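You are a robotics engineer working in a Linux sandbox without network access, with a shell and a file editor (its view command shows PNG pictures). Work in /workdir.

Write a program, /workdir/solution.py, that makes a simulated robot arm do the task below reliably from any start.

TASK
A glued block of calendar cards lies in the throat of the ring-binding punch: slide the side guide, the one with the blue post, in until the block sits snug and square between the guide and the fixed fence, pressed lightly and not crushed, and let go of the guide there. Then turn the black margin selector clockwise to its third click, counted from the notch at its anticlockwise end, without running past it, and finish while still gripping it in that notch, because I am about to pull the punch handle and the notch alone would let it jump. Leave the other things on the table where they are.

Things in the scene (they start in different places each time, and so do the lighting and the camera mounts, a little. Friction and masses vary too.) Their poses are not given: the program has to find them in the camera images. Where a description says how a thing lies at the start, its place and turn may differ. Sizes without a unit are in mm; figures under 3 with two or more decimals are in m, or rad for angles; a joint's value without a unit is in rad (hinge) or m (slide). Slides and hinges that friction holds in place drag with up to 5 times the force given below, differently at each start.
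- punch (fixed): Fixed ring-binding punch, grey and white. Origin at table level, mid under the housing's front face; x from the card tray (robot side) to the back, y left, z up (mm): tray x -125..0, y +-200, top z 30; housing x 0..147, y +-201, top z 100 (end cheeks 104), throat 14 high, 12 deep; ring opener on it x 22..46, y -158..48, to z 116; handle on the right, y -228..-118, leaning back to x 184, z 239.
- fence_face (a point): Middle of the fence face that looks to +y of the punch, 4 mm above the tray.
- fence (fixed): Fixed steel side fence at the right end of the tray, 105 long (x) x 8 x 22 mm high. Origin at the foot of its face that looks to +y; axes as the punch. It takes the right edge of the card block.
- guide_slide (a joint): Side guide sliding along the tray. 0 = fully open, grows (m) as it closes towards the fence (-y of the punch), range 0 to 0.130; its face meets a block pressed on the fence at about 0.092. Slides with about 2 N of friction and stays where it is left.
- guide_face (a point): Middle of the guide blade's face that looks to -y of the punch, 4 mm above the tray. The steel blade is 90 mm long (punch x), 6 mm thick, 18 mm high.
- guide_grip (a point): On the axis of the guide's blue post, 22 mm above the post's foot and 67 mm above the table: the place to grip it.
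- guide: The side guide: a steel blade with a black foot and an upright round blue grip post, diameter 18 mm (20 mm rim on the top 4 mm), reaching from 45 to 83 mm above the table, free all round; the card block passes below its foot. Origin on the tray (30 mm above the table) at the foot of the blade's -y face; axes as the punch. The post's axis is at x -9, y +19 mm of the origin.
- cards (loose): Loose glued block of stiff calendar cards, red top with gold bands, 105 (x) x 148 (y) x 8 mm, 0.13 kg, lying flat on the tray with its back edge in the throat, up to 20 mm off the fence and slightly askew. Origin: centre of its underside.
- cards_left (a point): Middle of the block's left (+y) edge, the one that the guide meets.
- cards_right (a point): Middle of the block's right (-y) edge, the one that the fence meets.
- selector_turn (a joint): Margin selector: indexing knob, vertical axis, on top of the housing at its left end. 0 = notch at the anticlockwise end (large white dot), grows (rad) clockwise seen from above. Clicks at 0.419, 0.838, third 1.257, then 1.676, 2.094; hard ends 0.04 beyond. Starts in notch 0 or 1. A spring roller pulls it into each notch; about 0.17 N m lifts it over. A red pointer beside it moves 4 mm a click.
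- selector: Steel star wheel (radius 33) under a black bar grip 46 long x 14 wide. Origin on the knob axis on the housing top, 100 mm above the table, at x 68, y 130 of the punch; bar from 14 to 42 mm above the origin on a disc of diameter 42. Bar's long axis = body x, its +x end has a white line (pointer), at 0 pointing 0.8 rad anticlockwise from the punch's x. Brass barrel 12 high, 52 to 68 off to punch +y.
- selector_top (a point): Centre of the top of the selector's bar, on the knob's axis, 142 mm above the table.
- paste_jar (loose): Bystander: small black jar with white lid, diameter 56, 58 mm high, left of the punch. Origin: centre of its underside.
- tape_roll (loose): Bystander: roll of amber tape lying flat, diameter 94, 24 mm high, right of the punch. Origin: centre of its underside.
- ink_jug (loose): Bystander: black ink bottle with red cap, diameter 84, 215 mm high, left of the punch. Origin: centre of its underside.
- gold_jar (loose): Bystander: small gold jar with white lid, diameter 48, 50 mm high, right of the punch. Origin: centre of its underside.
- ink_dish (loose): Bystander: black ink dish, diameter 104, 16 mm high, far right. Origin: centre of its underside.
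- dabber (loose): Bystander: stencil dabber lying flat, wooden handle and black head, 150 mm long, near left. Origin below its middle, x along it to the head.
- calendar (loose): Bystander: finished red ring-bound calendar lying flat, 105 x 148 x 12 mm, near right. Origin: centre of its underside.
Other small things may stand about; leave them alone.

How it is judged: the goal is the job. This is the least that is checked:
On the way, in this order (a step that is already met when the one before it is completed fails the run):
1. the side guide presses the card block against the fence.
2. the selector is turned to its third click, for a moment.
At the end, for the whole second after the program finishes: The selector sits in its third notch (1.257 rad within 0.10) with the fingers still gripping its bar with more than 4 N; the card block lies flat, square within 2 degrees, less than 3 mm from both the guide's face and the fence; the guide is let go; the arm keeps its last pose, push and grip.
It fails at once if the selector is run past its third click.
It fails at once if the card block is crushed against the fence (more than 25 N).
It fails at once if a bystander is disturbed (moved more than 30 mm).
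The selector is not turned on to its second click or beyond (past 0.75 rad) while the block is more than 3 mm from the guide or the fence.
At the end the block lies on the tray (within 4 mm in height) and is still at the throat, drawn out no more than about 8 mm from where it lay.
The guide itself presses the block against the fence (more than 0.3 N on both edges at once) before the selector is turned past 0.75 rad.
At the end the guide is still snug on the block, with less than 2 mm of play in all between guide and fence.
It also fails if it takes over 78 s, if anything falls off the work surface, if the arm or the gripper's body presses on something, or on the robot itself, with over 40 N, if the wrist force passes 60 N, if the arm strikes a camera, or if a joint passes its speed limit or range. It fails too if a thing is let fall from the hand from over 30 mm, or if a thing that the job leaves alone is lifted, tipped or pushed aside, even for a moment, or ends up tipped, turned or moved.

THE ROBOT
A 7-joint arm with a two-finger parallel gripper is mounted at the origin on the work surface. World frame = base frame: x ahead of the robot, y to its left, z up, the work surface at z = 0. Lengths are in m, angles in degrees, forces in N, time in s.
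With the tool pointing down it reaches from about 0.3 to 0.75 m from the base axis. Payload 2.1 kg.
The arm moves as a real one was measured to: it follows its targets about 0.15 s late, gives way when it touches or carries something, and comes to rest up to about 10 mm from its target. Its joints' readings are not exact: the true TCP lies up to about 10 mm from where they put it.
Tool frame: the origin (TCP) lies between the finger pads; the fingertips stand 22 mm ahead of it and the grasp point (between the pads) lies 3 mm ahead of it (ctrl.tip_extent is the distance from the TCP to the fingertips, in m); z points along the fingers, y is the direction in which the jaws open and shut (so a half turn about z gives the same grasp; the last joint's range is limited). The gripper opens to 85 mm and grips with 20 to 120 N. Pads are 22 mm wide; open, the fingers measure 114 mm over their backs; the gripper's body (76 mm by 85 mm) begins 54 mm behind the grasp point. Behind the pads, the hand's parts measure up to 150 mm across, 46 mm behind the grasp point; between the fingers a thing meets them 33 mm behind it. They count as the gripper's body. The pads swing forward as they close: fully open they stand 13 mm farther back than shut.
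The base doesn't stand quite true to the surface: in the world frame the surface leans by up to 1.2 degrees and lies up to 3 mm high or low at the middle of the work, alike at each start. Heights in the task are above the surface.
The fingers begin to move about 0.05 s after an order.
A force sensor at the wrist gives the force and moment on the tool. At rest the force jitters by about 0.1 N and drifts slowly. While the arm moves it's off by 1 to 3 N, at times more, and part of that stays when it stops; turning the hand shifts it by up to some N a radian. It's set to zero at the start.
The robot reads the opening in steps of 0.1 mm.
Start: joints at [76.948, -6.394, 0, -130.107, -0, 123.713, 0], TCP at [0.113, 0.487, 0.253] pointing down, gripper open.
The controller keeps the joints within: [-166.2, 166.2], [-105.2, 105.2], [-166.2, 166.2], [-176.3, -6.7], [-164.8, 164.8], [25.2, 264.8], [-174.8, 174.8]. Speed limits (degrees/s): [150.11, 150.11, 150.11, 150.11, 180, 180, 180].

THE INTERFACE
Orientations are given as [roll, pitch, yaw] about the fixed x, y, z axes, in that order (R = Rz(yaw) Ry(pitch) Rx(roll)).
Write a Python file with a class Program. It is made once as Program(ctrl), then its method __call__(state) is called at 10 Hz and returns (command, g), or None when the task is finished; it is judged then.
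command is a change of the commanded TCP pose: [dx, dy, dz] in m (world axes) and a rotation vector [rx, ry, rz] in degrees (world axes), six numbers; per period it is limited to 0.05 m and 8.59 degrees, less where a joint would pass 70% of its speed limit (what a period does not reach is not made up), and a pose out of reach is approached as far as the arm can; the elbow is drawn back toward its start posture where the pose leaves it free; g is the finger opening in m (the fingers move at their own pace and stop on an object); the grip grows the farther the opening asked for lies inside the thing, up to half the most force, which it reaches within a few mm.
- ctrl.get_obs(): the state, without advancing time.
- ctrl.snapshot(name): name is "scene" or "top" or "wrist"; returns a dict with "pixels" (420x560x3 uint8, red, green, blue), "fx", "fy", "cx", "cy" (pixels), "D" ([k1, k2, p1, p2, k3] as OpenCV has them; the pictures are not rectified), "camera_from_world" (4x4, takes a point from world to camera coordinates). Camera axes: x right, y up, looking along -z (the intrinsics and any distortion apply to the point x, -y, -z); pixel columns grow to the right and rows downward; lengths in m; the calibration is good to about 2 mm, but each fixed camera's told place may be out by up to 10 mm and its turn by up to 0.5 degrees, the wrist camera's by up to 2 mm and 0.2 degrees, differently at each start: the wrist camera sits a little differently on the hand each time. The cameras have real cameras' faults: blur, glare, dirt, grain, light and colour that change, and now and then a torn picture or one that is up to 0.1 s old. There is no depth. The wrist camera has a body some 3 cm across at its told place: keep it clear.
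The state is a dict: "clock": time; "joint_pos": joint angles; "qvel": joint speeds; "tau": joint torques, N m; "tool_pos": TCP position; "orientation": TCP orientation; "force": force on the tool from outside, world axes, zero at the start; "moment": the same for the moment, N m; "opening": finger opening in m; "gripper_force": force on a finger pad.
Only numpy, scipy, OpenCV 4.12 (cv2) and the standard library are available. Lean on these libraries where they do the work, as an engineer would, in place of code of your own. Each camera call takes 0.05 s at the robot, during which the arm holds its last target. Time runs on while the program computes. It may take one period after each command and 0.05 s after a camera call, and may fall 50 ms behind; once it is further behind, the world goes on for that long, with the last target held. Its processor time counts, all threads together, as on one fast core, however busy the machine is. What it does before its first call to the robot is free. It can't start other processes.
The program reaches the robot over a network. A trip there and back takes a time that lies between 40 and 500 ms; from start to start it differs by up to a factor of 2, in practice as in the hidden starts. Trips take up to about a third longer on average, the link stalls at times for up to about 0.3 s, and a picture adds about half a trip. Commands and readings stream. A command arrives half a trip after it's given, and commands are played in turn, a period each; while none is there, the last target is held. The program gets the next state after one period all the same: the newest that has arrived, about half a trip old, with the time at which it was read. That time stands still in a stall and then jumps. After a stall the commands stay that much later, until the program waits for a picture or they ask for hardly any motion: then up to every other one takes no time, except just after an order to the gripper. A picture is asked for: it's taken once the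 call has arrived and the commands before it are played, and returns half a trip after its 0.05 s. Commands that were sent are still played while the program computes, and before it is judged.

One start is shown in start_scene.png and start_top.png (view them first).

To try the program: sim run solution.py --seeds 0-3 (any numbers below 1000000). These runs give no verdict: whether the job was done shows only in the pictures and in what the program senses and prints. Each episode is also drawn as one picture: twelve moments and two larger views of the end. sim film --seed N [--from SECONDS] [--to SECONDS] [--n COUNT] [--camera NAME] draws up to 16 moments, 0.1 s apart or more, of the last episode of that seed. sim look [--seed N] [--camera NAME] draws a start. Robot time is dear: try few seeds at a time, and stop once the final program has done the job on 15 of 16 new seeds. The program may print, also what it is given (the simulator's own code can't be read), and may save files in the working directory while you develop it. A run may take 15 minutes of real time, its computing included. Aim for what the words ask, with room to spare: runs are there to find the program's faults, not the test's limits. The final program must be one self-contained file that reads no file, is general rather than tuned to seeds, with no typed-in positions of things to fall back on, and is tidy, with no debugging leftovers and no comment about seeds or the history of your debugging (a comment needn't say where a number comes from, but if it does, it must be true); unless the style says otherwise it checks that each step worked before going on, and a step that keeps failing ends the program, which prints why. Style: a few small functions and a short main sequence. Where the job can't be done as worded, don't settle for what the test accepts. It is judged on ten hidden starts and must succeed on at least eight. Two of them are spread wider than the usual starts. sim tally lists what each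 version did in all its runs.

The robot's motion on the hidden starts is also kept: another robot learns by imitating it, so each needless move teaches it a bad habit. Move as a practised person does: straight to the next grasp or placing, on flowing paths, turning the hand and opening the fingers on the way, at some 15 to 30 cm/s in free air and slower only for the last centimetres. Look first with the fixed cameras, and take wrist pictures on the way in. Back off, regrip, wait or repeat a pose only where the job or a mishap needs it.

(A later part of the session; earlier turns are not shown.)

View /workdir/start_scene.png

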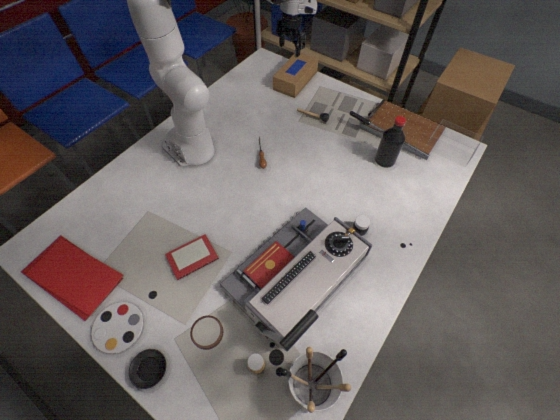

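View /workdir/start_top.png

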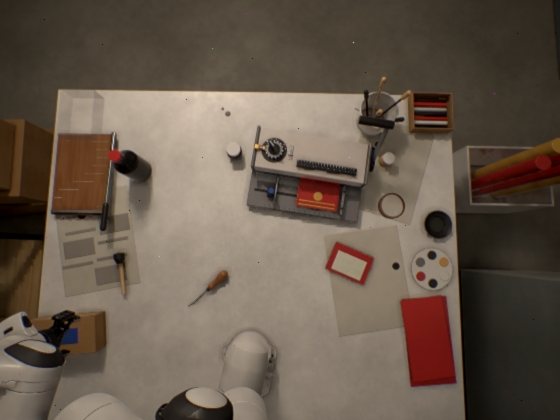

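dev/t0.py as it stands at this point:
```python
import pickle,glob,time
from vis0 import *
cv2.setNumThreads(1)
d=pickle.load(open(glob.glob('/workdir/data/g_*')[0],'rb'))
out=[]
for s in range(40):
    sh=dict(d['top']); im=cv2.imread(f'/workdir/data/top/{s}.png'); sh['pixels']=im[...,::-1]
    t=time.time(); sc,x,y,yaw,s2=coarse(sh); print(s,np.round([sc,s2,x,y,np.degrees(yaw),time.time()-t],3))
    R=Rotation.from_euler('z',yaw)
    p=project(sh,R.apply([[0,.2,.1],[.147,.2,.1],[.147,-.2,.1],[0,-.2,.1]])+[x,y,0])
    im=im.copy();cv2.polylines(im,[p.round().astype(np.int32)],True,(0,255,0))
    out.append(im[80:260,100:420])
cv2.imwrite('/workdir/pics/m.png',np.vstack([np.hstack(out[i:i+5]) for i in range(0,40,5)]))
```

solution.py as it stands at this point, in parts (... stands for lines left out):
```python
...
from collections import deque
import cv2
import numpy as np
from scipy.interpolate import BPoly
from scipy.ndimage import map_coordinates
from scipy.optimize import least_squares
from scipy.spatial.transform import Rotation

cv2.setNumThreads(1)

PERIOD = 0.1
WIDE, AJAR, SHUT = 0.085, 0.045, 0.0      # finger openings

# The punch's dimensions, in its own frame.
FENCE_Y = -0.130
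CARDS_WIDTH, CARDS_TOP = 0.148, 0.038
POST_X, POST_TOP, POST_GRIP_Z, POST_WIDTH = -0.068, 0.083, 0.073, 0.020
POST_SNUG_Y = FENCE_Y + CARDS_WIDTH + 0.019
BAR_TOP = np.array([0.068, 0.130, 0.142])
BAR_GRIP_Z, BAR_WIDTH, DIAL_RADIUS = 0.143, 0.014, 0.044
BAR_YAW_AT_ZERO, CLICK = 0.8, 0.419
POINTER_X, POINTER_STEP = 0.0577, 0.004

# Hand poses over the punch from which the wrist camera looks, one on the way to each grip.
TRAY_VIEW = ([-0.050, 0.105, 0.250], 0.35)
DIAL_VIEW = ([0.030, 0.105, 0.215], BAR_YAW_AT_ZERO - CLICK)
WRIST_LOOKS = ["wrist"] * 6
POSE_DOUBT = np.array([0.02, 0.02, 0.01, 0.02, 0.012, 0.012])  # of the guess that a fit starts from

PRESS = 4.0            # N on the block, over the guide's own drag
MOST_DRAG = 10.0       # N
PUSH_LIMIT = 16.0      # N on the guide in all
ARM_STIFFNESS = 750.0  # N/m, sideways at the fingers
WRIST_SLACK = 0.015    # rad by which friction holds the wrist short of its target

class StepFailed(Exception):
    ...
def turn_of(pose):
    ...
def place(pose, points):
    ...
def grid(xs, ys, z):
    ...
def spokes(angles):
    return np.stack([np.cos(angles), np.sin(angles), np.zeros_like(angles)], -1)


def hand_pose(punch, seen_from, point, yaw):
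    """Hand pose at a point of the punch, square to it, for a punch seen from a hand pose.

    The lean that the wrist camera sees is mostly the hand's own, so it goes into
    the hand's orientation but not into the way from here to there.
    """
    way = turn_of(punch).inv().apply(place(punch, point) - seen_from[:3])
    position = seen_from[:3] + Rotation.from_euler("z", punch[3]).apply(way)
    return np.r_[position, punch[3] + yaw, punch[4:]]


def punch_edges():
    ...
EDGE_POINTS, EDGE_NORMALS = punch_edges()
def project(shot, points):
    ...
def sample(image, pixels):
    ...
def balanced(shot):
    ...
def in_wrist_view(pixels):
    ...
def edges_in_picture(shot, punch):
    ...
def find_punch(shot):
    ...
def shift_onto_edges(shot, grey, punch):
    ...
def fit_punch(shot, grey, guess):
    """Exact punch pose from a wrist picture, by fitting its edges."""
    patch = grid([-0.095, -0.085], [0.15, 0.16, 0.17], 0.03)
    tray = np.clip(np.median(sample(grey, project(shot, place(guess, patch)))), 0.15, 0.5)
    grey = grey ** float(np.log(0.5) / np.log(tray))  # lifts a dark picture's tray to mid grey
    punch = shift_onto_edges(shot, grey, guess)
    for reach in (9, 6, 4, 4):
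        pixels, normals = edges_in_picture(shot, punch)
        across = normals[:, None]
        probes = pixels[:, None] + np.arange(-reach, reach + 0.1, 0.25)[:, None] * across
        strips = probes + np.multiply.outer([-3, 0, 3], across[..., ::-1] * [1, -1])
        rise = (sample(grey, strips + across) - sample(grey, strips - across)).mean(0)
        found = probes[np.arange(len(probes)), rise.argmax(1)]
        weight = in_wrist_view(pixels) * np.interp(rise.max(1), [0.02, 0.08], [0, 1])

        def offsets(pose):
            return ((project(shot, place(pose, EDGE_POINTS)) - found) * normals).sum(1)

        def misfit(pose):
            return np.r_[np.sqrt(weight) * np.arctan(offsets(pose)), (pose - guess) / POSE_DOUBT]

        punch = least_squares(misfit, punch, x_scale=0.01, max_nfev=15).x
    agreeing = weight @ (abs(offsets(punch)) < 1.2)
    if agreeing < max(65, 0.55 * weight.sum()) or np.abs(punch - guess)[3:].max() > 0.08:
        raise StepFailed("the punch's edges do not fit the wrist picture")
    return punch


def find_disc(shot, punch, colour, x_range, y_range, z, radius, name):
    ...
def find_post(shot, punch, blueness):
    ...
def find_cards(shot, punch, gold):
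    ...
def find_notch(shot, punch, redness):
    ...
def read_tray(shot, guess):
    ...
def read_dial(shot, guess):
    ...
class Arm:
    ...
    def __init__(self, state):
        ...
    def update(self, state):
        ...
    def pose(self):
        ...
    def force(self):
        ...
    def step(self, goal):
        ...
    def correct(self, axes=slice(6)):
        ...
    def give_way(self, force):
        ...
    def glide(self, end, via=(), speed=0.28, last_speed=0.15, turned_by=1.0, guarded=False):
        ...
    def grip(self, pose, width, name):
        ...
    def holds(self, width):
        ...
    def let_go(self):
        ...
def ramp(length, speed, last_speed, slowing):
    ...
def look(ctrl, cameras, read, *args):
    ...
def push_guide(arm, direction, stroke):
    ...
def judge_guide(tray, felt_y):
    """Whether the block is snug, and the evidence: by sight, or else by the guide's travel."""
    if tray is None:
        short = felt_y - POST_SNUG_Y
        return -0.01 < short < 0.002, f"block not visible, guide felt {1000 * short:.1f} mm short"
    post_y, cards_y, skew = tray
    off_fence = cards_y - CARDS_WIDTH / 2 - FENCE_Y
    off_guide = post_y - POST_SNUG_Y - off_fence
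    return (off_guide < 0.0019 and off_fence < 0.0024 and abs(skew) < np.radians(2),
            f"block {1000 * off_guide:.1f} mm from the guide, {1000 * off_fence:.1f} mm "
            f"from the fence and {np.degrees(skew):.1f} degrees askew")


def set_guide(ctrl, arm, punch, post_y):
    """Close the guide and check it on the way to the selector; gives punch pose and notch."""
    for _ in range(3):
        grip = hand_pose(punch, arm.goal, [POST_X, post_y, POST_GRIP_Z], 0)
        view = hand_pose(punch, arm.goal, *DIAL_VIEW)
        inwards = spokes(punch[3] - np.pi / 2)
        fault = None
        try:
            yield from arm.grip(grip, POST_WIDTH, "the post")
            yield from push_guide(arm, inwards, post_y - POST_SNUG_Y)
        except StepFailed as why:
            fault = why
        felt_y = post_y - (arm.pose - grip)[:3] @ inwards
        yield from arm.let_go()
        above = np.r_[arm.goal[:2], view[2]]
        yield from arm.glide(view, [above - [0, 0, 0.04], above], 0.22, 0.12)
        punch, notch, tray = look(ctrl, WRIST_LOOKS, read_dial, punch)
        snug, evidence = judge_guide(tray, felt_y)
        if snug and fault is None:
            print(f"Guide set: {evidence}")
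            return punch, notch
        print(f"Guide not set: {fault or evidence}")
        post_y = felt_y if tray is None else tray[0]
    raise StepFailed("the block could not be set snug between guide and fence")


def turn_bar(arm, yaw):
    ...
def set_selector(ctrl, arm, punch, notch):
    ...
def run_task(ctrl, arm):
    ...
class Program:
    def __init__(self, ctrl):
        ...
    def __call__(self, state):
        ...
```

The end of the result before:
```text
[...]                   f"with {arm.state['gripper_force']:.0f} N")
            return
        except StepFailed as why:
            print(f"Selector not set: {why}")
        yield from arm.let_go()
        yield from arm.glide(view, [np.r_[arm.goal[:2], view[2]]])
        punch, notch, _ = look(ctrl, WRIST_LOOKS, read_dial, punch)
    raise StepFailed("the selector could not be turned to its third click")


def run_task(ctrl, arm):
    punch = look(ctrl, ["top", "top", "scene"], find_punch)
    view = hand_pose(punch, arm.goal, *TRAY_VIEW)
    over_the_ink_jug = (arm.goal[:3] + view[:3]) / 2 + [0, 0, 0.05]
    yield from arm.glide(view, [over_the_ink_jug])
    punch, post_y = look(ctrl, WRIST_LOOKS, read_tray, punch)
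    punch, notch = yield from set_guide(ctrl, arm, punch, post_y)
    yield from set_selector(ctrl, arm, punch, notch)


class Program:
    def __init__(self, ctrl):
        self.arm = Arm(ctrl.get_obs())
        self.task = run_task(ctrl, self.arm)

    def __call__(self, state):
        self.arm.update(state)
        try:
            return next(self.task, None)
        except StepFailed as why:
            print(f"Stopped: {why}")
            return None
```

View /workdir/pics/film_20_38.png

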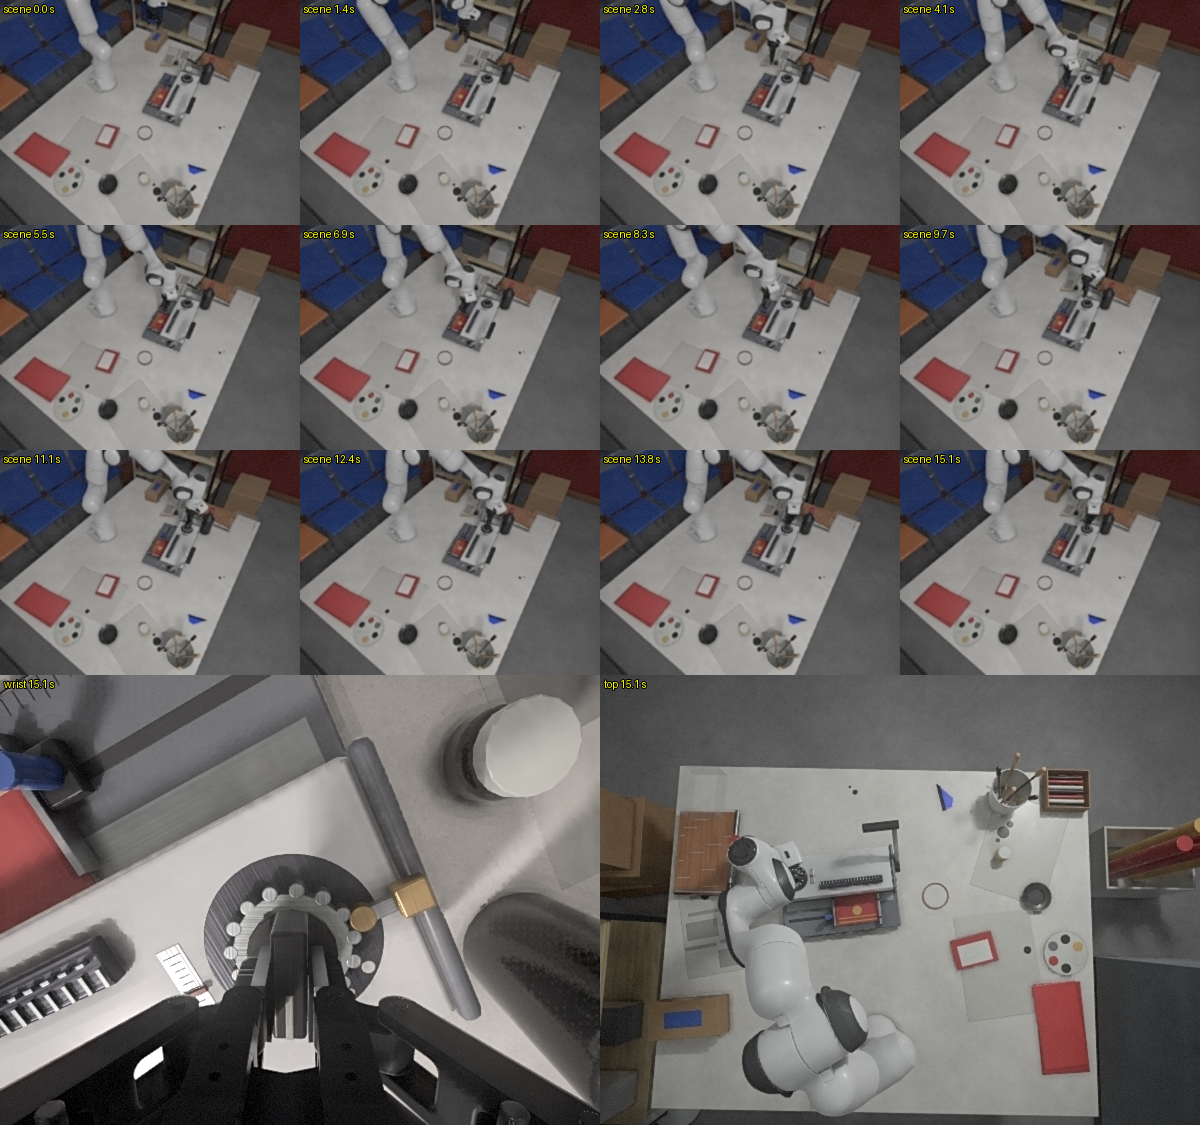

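```bash
cd /workdir; python3 - <<'E'
s=open('solution.py').read()
for a,b in [("sees is mostly the hand's own","sees is taken as the hand's own"),("Exact punch pose","Fine punch pose"),
 ("CLICK)\nWRIST_LOOKS = [\"wrist\"] * 6\n","CLICK)\n\nWRIST_LOOKS = [\"wrist\"] * 6  # tries at a usable picture\n"),
 ("# The punch's dimensions, in its own frame.","# The punch's dimensions and the hand's heights for gripping, in the punch's own frame.")]:
    assert a in s; s=s.replace(a,b)
open('solution.py','w').write(s)
E
sim run solution.py --seeds 1000-1007
```

```text
seed 1000: ran (17.37 s, 0.17 s of it while the program computed)
  peaks (forces smoothed over 0.04 s; joint_speed as a share of its limit): {'wrist_N': 18.24, 'joint_speed': 0.27}
  printed:
    Looking again: the punch's edges do not fit the wrist picture
    Guide set: block -2.5 mm from the guide, 2.0 mm from the fence and 0.4 degrees askew
    Selector turned from notch 0 to notch 3 (1.249 rad) and held with 63 N
seed 1001: ran (16.07 s)
  peaks (forces smoothed over 0.04 s; joint_speed as a share of its limit): {'wrist_N': 17.7, 'joint_speed': 0.26}
  printed:
    Guide set: block -2.0 mm from the guide, 1.5 mm from the fence and 0.1 degrees askew
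    Selector turned from notch 1 to notch 3 (1.245 rad) and held with 62 N
seed 1002: ran (16.81 s, 0.1 s of it while the program computed)
  peaks (forces smoothed over 0.04 s; joint_speed as a share of its limit): {'wrist_N': 10.24, 'joint_speed': 0.29}
  printed:
    Guide set: block -0.0 mm from the guide, 0.0 mm from the fence and 0.5 degrees askew
    Selector turned from notch 0 to notch 3 (1.250 rad) and held with 62 N
seed 1003: ran (16.12 s, 0.12 s of it while the program computed)
  peaks (forces smoothed over 0.04 s; joint_speed as a share of its limit): {'wrist_N': 14.76, 'joint_speed': 0.29}
  printed:
    Guide set: block -0.0 mm from the guide, 0.0 mm from the fence and -0.1 degrees askew
    Selector turned from notch 0 to notch 3 (1.246 rad) and held with 63 N
seed 1004: ran (14.95 s, 0.06 s of it while the program computed)
  peaks (forces smoothed over 0.04 s; joint_speed as a share of its limit): {'wrist_N': 15.03, 'joint_speed': 0.27}
  printed:
    Guide set: block -1.5 mm from the guide, 1.5 mm from the fence and -0.1 degrees askew
    Selector turned from notch 1 to notch 3 (1.244 rad) and held with 62 N
seed 1005: ran (15.93 s, 0.07 s of it while the program computed)
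  peaks (forces smoothed over 0.04 s; joint_speed as a share of its limit): {'wrist_N': 16.09, 'joint_speed': 0.27}
  printed:
    Guide set: block -0.0 mm from the guide, 0.0 mm from the fence and -0.1 degrees askew
    Selector turned from notch 0 to notch 3 (1.247 rad) and held with 61 N
seed 1006: ran (16.45 s, 0.12 s of it while the program computed)
  peaks (forces smoothed over 0.04 s; joint_speed as a share of its limit): {'wrist_N': 10.53, 'joint_speed': 0.31}
  printed:
    Guide set: block -1.0 mm from the guide, 1.0 mm from the fence and -0.2 degrees askew
    Selector turned from notch 0 to notch 3 (1.246 rad) and held with 62 N
seed 1007: ran (15.41 s, 0.05 s of it while the program computed)
  peaks (forces smoothed over 0.04 s; joint_speed as a share of its limit): {'wrist_N': 10.68, 'joint_speed': 0.26}
  printed:
    Guide set: block -0.0 mm from the guide, 0.0 mm from the fence and 0.5 degrees askew
    Selector turned from notch 1 to notch 3 (1.253 rad) and held with 62 N
seed 1000 drawn, picture: /workdir/pics/film_28_1000.png
seed 1001 drawn, picture: /workdir/pics/film_28_1001.png
seed 1002 drawn, picture: /workdir/pics/film_28_1002.png
seed 1003 drawn, picture: /workdir/pics/film_28_1003.png
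seed 1004 drawn, picture: /workdir/pics/film_28_1004.png
seed 1005 drawn, picture: /workdir/pics/film_28_1005.png
seed 1006 drawn, picture: /workdir/pics/film_28_1006.png
seed 1007 drawn, picture: /workdir/pics/film_28_1007.png
8 run
```

```bash
cd /workdir; cat > dev/ends.py <<'E'
import cv2,sys,numpy as np
o=[]
for f in sys.argv[1:]:
    im=cv2.imread(f)[675:]; a=cv2.resize(im[:,:600],(480,360)); b=cv2.resize(im[130:310,760:1020],(520,360),interpolation=cv2.INTER_CUBIC)
    t=np.hstack([a,b]); cv2.putText(t,f[-8:-4],(490,25),0,.8,(0,255,0),2); o.append(t)
cv2.imwrite('/workdir/pics/m.png',np.vstack([np.hstack(o[i:i+2]) for i in range(0,len(o),2)]))
E
python3 dev/ends.py pics/film_28_100?.png; p=$(sim film --seed 1000 --from 8.6 --to 10.4 --n 4 --camera wrist | awk '{print $NF}'); cp $p pics/z.png
```

View /workdir/pics/m.png

View /workdir/pics/z.png

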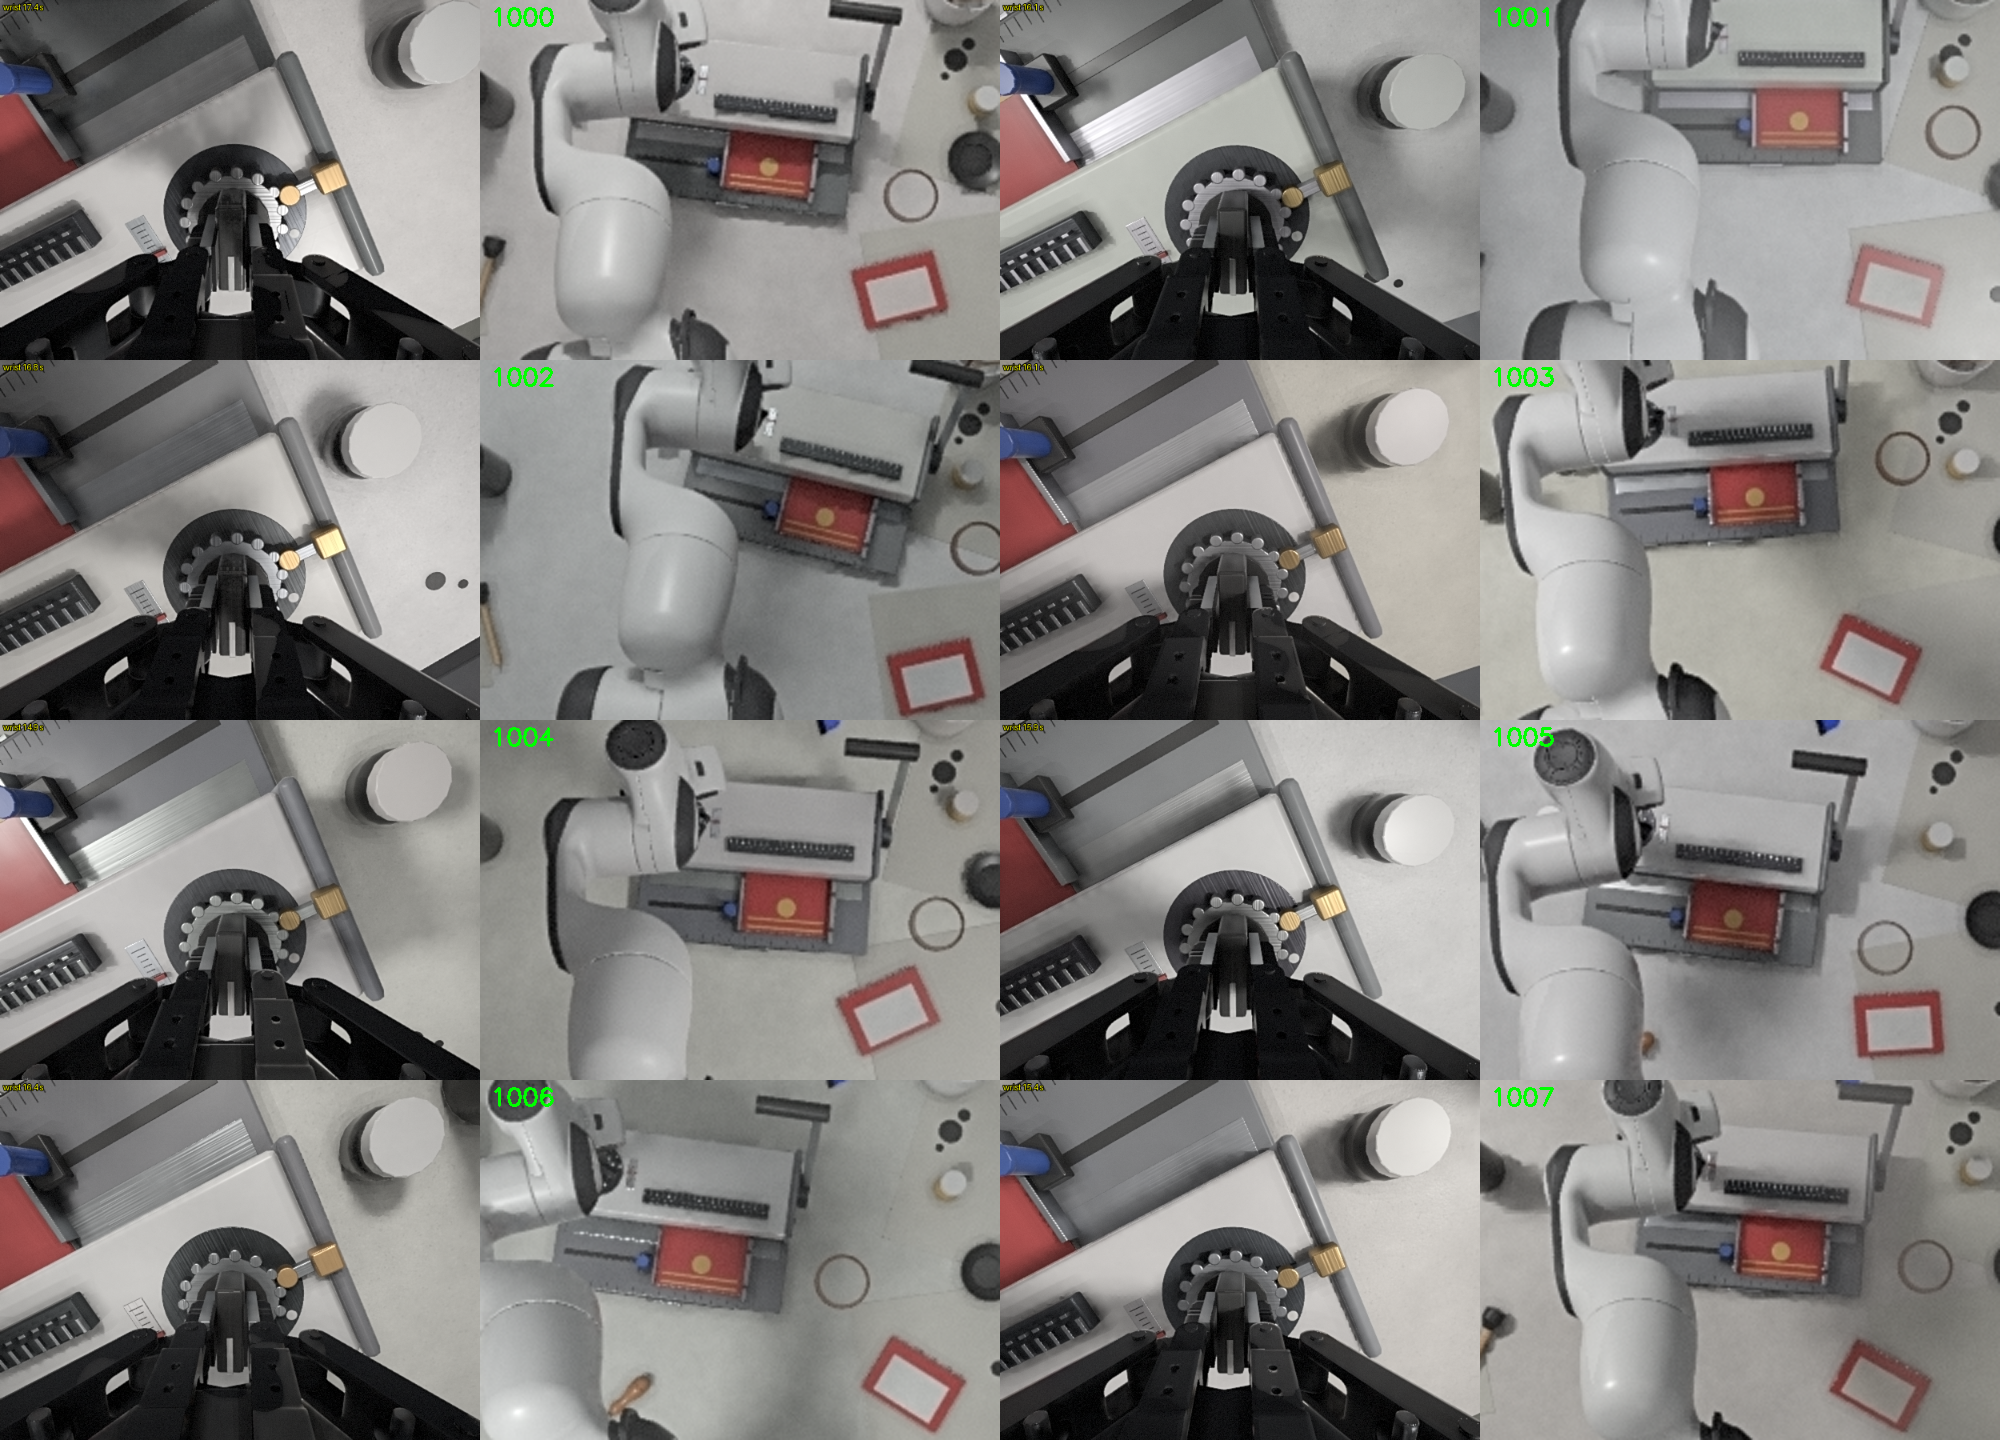

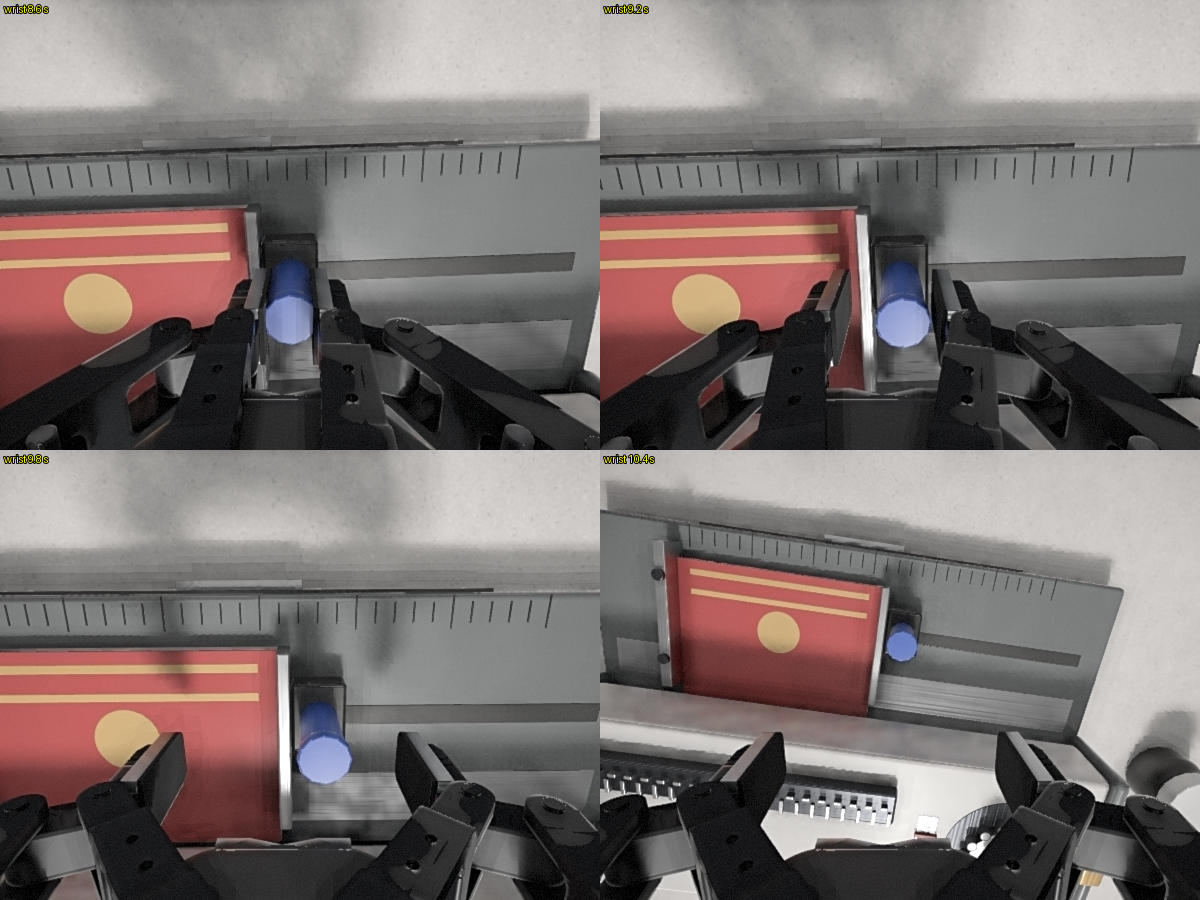

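```bash
cd /workdir; python3 - <<'E'
s=open('solution.py').read()
i=s.index("    off_fence = cards_y"); j=s.index("\n\ndef set_guide")
s=s[:i]+'''    play = post_y - POST_SNUG_Y
    off_fence = cards_y - CARDS_WIDTH / 2 - FENCE_Y  # a rougher reading than the play
    return (play < 0.0017 and abs(off_fence) < 0.005 and abs(skew) < np.radians(1.8),
            f"{1000 * play:.1f} mm of play, block {1000 * off_fence:.1f} mm "
            f"from the fence and {np.degrees(skew):.1f} degrees askew")
'''+s[j:]
open('solution.py','w').write(s)
E
sed -n '/^def judge_guide/,/^def set_guide/p' solution.py; sim run solution.py --seeds 2000-2007 | grep -v -e printed -e drawn; python3 dev/ends.py pics/film_*_200[0-7].png
```

View /workdir/pics/m.png

```text
def judge_guide(tray, felt_y):
    """Whether the block is snug, and the evidence: by sight, or else by the guide's travel."""
    if tray is None:
        short = felt_y - POST_SNUG_Y
        return -0.01 < short < 0.002, f"block not visible, guide felt {1000 * short:.1f} mm short"
    post_y, cards_y, skew = tray
    play = post_y - POST_SNUG_Y
    off_fence = cards_y - CARDS_WIDTH / 2 - FENCE_Y  # a rougher reading than the play
    return (play < 0.0017 and abs(off_fence) < 0.005 and abs(skew) < np.radians(1.8),
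            f"{1000 * play:.1f} mm of play, block {1000 * off_fence:.1f} mm "
            f"from the fence and {np.degrees(skew):.1f} degrees askew")


def set_guide(ctrl, arm, punch, post_y):
seed 2000: ran (16.83 s, 0.05 s of it while the program computed)
  peaks (forces smoothed over 0.04 s; joint_speed as a share of its limit): {'wrist_N': 12.26, 'joint_speed': 0.29}
    Guide set: 0.0 mm of play, block 0.5 mm from the fence and 0.2 degrees askew
    Selector turned from notch 0 to notch 3 (1.249 rad) and held with 62 N
seed 2001: ran (16.24 s, 0.12 s of it while the program computed)
  peaks (forces smoothed over 0.04 s; joint_speed as a share of its limit): {'wrist_N': 13.68, 'joint_speed': 0.26}
    Guide set: 0.5 mm of play, block 0.5 mm from the fence and -0.4 degrees askew
    Selector turned from notch 1 to notch 3 (1.256 rad) and held with 62 N
seed 2002: ran (16.22 s, 0.1 s of it while the program computed)
  peaks (forces smoothed over 0.04 s; joint_speed as a share of its limit): {'wrist_N': 13.81, 'joint_speed': 0.27}
    Guide set: 0.0 mm of play, block 0.0 mm from the fence and 0.1 degrees askew
    Selector turned from notch 1 to notch 3 (1.246 rad) and held with 62 N
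seed 2003: ran (16.49 s, 0.06 s of it while the program computed)
  peaks (forces smoothed over 0.04 s; joint_speed as a share of its limit): {'wrist_N': 17.37, 'joint_speed': 0.27}
    Guide set: 0.0 mm of play, block -0.5 mm from the fence and 0.1 degrees askew
    Selector turned from notch 1 to notch 3 (1.249 rad) and held with 63 N
seed 2004: ran (16.92 s, 0.07 s of it while the program computed)
  peaks (forces smoothed over 0.04 s; joint_speed as a share of its limit): {'wrist_N': 17.85, 'joint_speed': 0.28}
    Guide set: 0.0 mm of play, block 0.0 mm from the fence and 0.5 degrees askew
    Selector turned from notch 1 to notch 3 (1.244 rad) and held with 63 N
seed 2005: ran (16.72 s, 0.06 s of it while the program computed)
  peaks (forces smoothed over 0.04 s; joint_speed as a share of its limit): {'wrist_N': 11.65, 'joint_speed': 0.26}
    Guide set: -1.0 mm of play, block -1.5 mm from the fence and 0.1 degrees askew
    Selector turned from notch 1 to notch 3 (1.247 rad) and held with 63 N
seed 2006: ran (15.82 s, 0.13 s of it while the program computed)
  peaks (forces smoothed over 0.04 s; joint_speed as a share of its limit): {'wrist_N': 10.74, 'joint_speed': 0.26}
    Guide set: 0.0 mm of play, block 0.0 mm from the fence and -0.3 degrees askew
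    Selector turned from notch 1 to notch 3 (1.247 rad) and held with 62 N
seed 2007: ran (16.26 s, 0.12 s of it while the program computed)
  peaks (forces smoothed over 0.04 s; joint_speed as a share of its limit): {'wrist_N': 15.15, 'joint_speed': 0.27}
    Guide set: 0.0 mm of play, block 1.0 mm from the fence and 0.3 degrees askew
    Selector turned from notch 1 to notch 3 (1.244 rad) and held with 63 N
8 run
```

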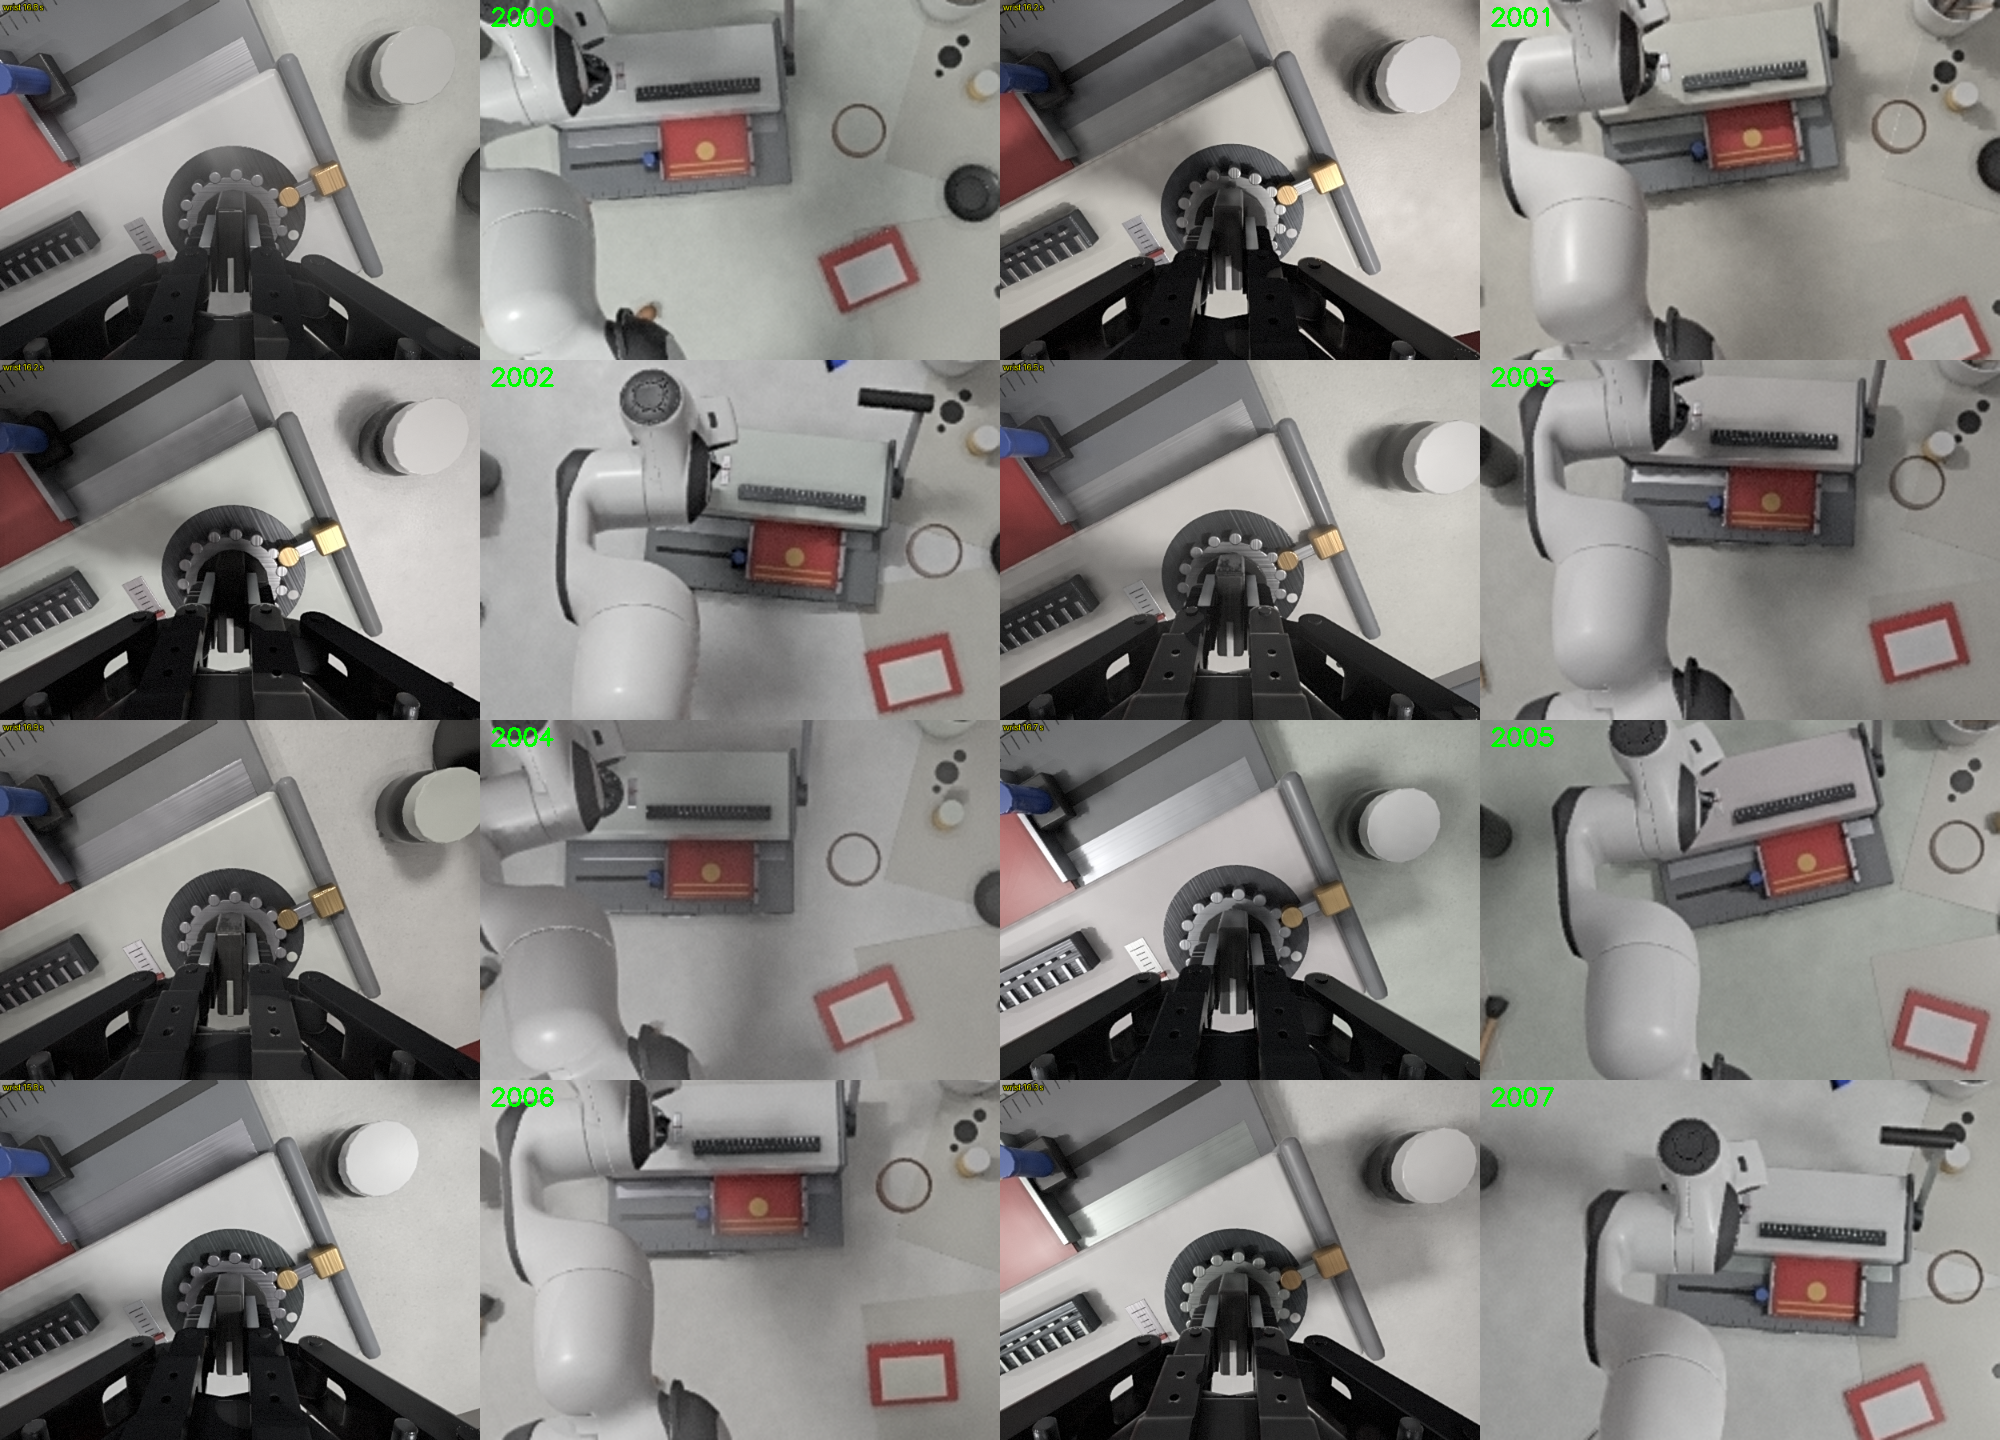

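```bash
cd /workdir; sim run solution.py --seeds 2008-2015 | grep -v -e printed -e drawn; python3 dev/ends.py pics/film_*_200[89].png pics/film_*_201?.png; sim tally
```

View /workdir/pics/m.png

```text
seed 2008: ran (16.47 s)
  peaks (forces smoothed over 0.04 s; joint_speed as a share of its limit): {'wrist_N': 12.55, 'joint_speed': 0.28}
    Guide set: 0.5 mm of play, block 0.0 mm from the fence and -0.1 degrees askew
    Selector turned from notch 1 to notch 3 (1.244 rad) and held with 63 N
seed 2009: ran (16.8 s, 0.05 s of it while the program computed)
  peaks (forces smoothed over 0.04 s; joint_speed as a share of its limit): {'wrist_N': 14.47, 'joint_speed': 0.26}
    Guide set: -0.5 mm of play, block -1.0 mm from the fence and 0.6 degrees askew
    Selector turned from notch 1 to notch 3 (1.245 rad) and held with 63 N
seed 2010: ran (16.37 s, 0.05 s of it while the program computed)
  peaks (forces smoothed over 0.04 s; joint_speed as a share of its limit): {'wrist_N': 13.84, 'joint_speed': 0.29}
    Guide set: 0.0 mm of play, block 1.0 mm from the fence and 0.3 degrees askew
    Selector turned from notch 0 to notch 3 (1.250 rad) and held with 63 N
seed 2011: ran (16.63 s, 0.1 s of it while the program computed)
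  peaks (forces smoothed over 0.04 s; joint_speed as a share of its limit): {'wrist_N': 12.63, 'joint_speed': 0.26}
    Guide set: -0.5 mm of play, block 0.5 mm from the fence and 0.4 degrees askew
    Selector turned from notch 1 to notch 3 (1.251 rad) and held with 63 N
seed 2012: ran (16.71 s, 0.12 s of it while the program computed)
  peaks (forces smoothed over 0.04 s; joint_speed as a share of its limit): {'wrist_N': 15.29, 'joint_speed': 0.26}
    Guide set: 0.0 mm of play, block 0.5 mm from the fence and 0.1 degrees askew
    Selector turned from notch 1 to notch 3 (1.245 rad) and held with 64 N
seed 2013: ran (14.9 s, 0.05 s of it while the program computed)
  peaks (forces smoothed over 0.04 s; joint_speed as a share of its limit): {'wrist_N': 11.94, 'joint_speed': 0.27}
    Guide set: -1.5 mm of play, block -1.5 mm from the fence and 0.3 degrees askew
    Selector turned from notch 1 to notch 3 (1.242 rad) and held with 63 N
seed 2014: ran (16.5 s)
  peaks (forces smoothed over 0.04 s; joint_speed as a share of its limit): {'wrist_N': 19.33, 'joint_speed': 0.26}
    Guide set: 0.0 mm of play, block -0.5 mm from the fence and 0.2 degrees askew
    Selector turned from notch 1 to notch 3 (1.243 rad) and held with 63 N
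seed 2015: ran (15.47 s, 0.1 s of it while the program computed)
  peaks (forces smoothed over 0.04 s; joint_speed as a share of its limit): {'wrist_N': 16.21, 'joint_speed': 0.27}
    Guide set: -1.5 mm of play, block 1.0 mm from the fence and 0.5 degrees askew
    Selector turned from notch 1 to notch 3 (1.244 rad) and held with 65 N
8 run
version 1, dev/grab.py: 1 runs, on seeds 0; peak wrist force 0 N, highest fall 0 mm, largest shift of a thing to be left alone 0 mm
version 2, dev/ex1.py: 2 runs, on seeds 0-1; peak wrist force 1 N, highest fall 0 mm, largest shift of a thing to be left alone 0 mm
version 3, dev/logged.py: 1 runs, on seeds 0; peak wrist force 8 N, highest fall 0 mm, largest shift of a thing to be left alone 0 mm
version 4, dev/logged.py: 1 runs, on seeds 0; peak wrist force 15 N, highest fall 0 mm, largest shift of a thing to be left alone 0 mm
version 5, dev/logged.py: 3 runs, on seeds 1-3; peak wrist force 18 N, highest fall 0 mm, largest shift of a thing to be left alone 0 mm
version 6, dev/logged.py: 4 runs, on seeds 4-5,12,21; peak wrist force 26 N, highest fall 0 mm, largest shift of a thing to be left alone 0 mm
version 7, dev/logged.py: 4 runs, on seeds 3-4,21-22; peak wrist force 16 N, highest fall 0 mm, largest shift of a thing to be left alone 0 mm
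version 8, dev/logged.py: 4 runs, on seeds 18,20,33,38; peak wrist force 19 N, highest fall 0 mm, largest shift of a thing to be left alone 0 mm
version 9, solution.py: 8 runs, on seeds 1000-1007; peak wrist force 18 N, highest fall 0 mm, largest shift of a thing to be left alone 0 mm
version 10, solution.py as it stands: 16 runs, on seeds 2000-2015; peak wrist force 19 N, highest fall 0 mm, largest shift of a thing to be left alone 0 mm
```

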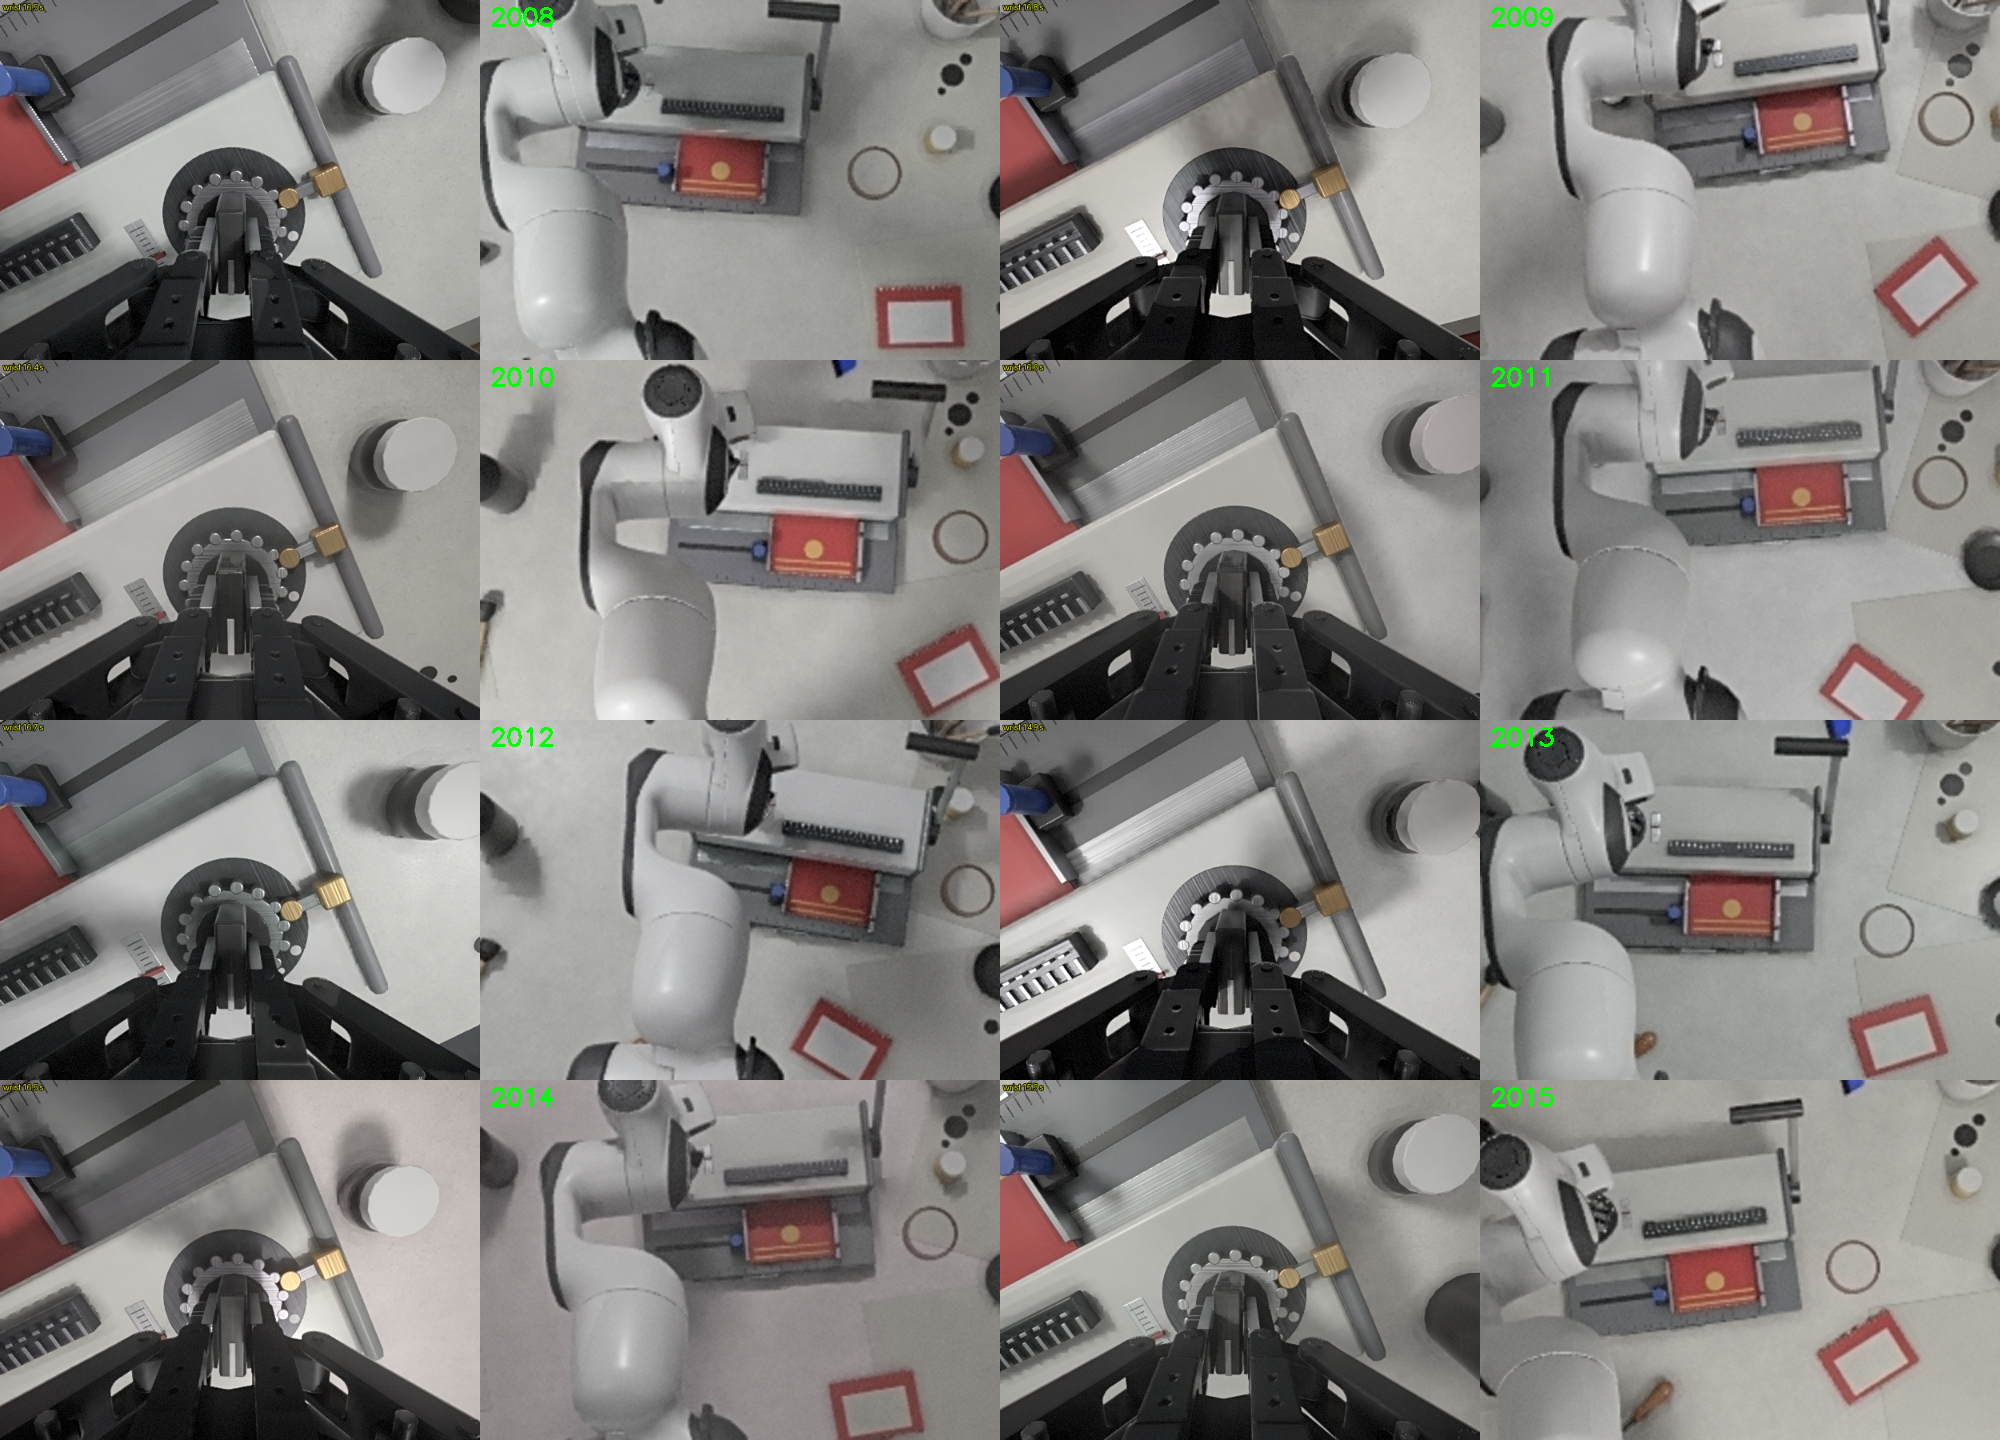

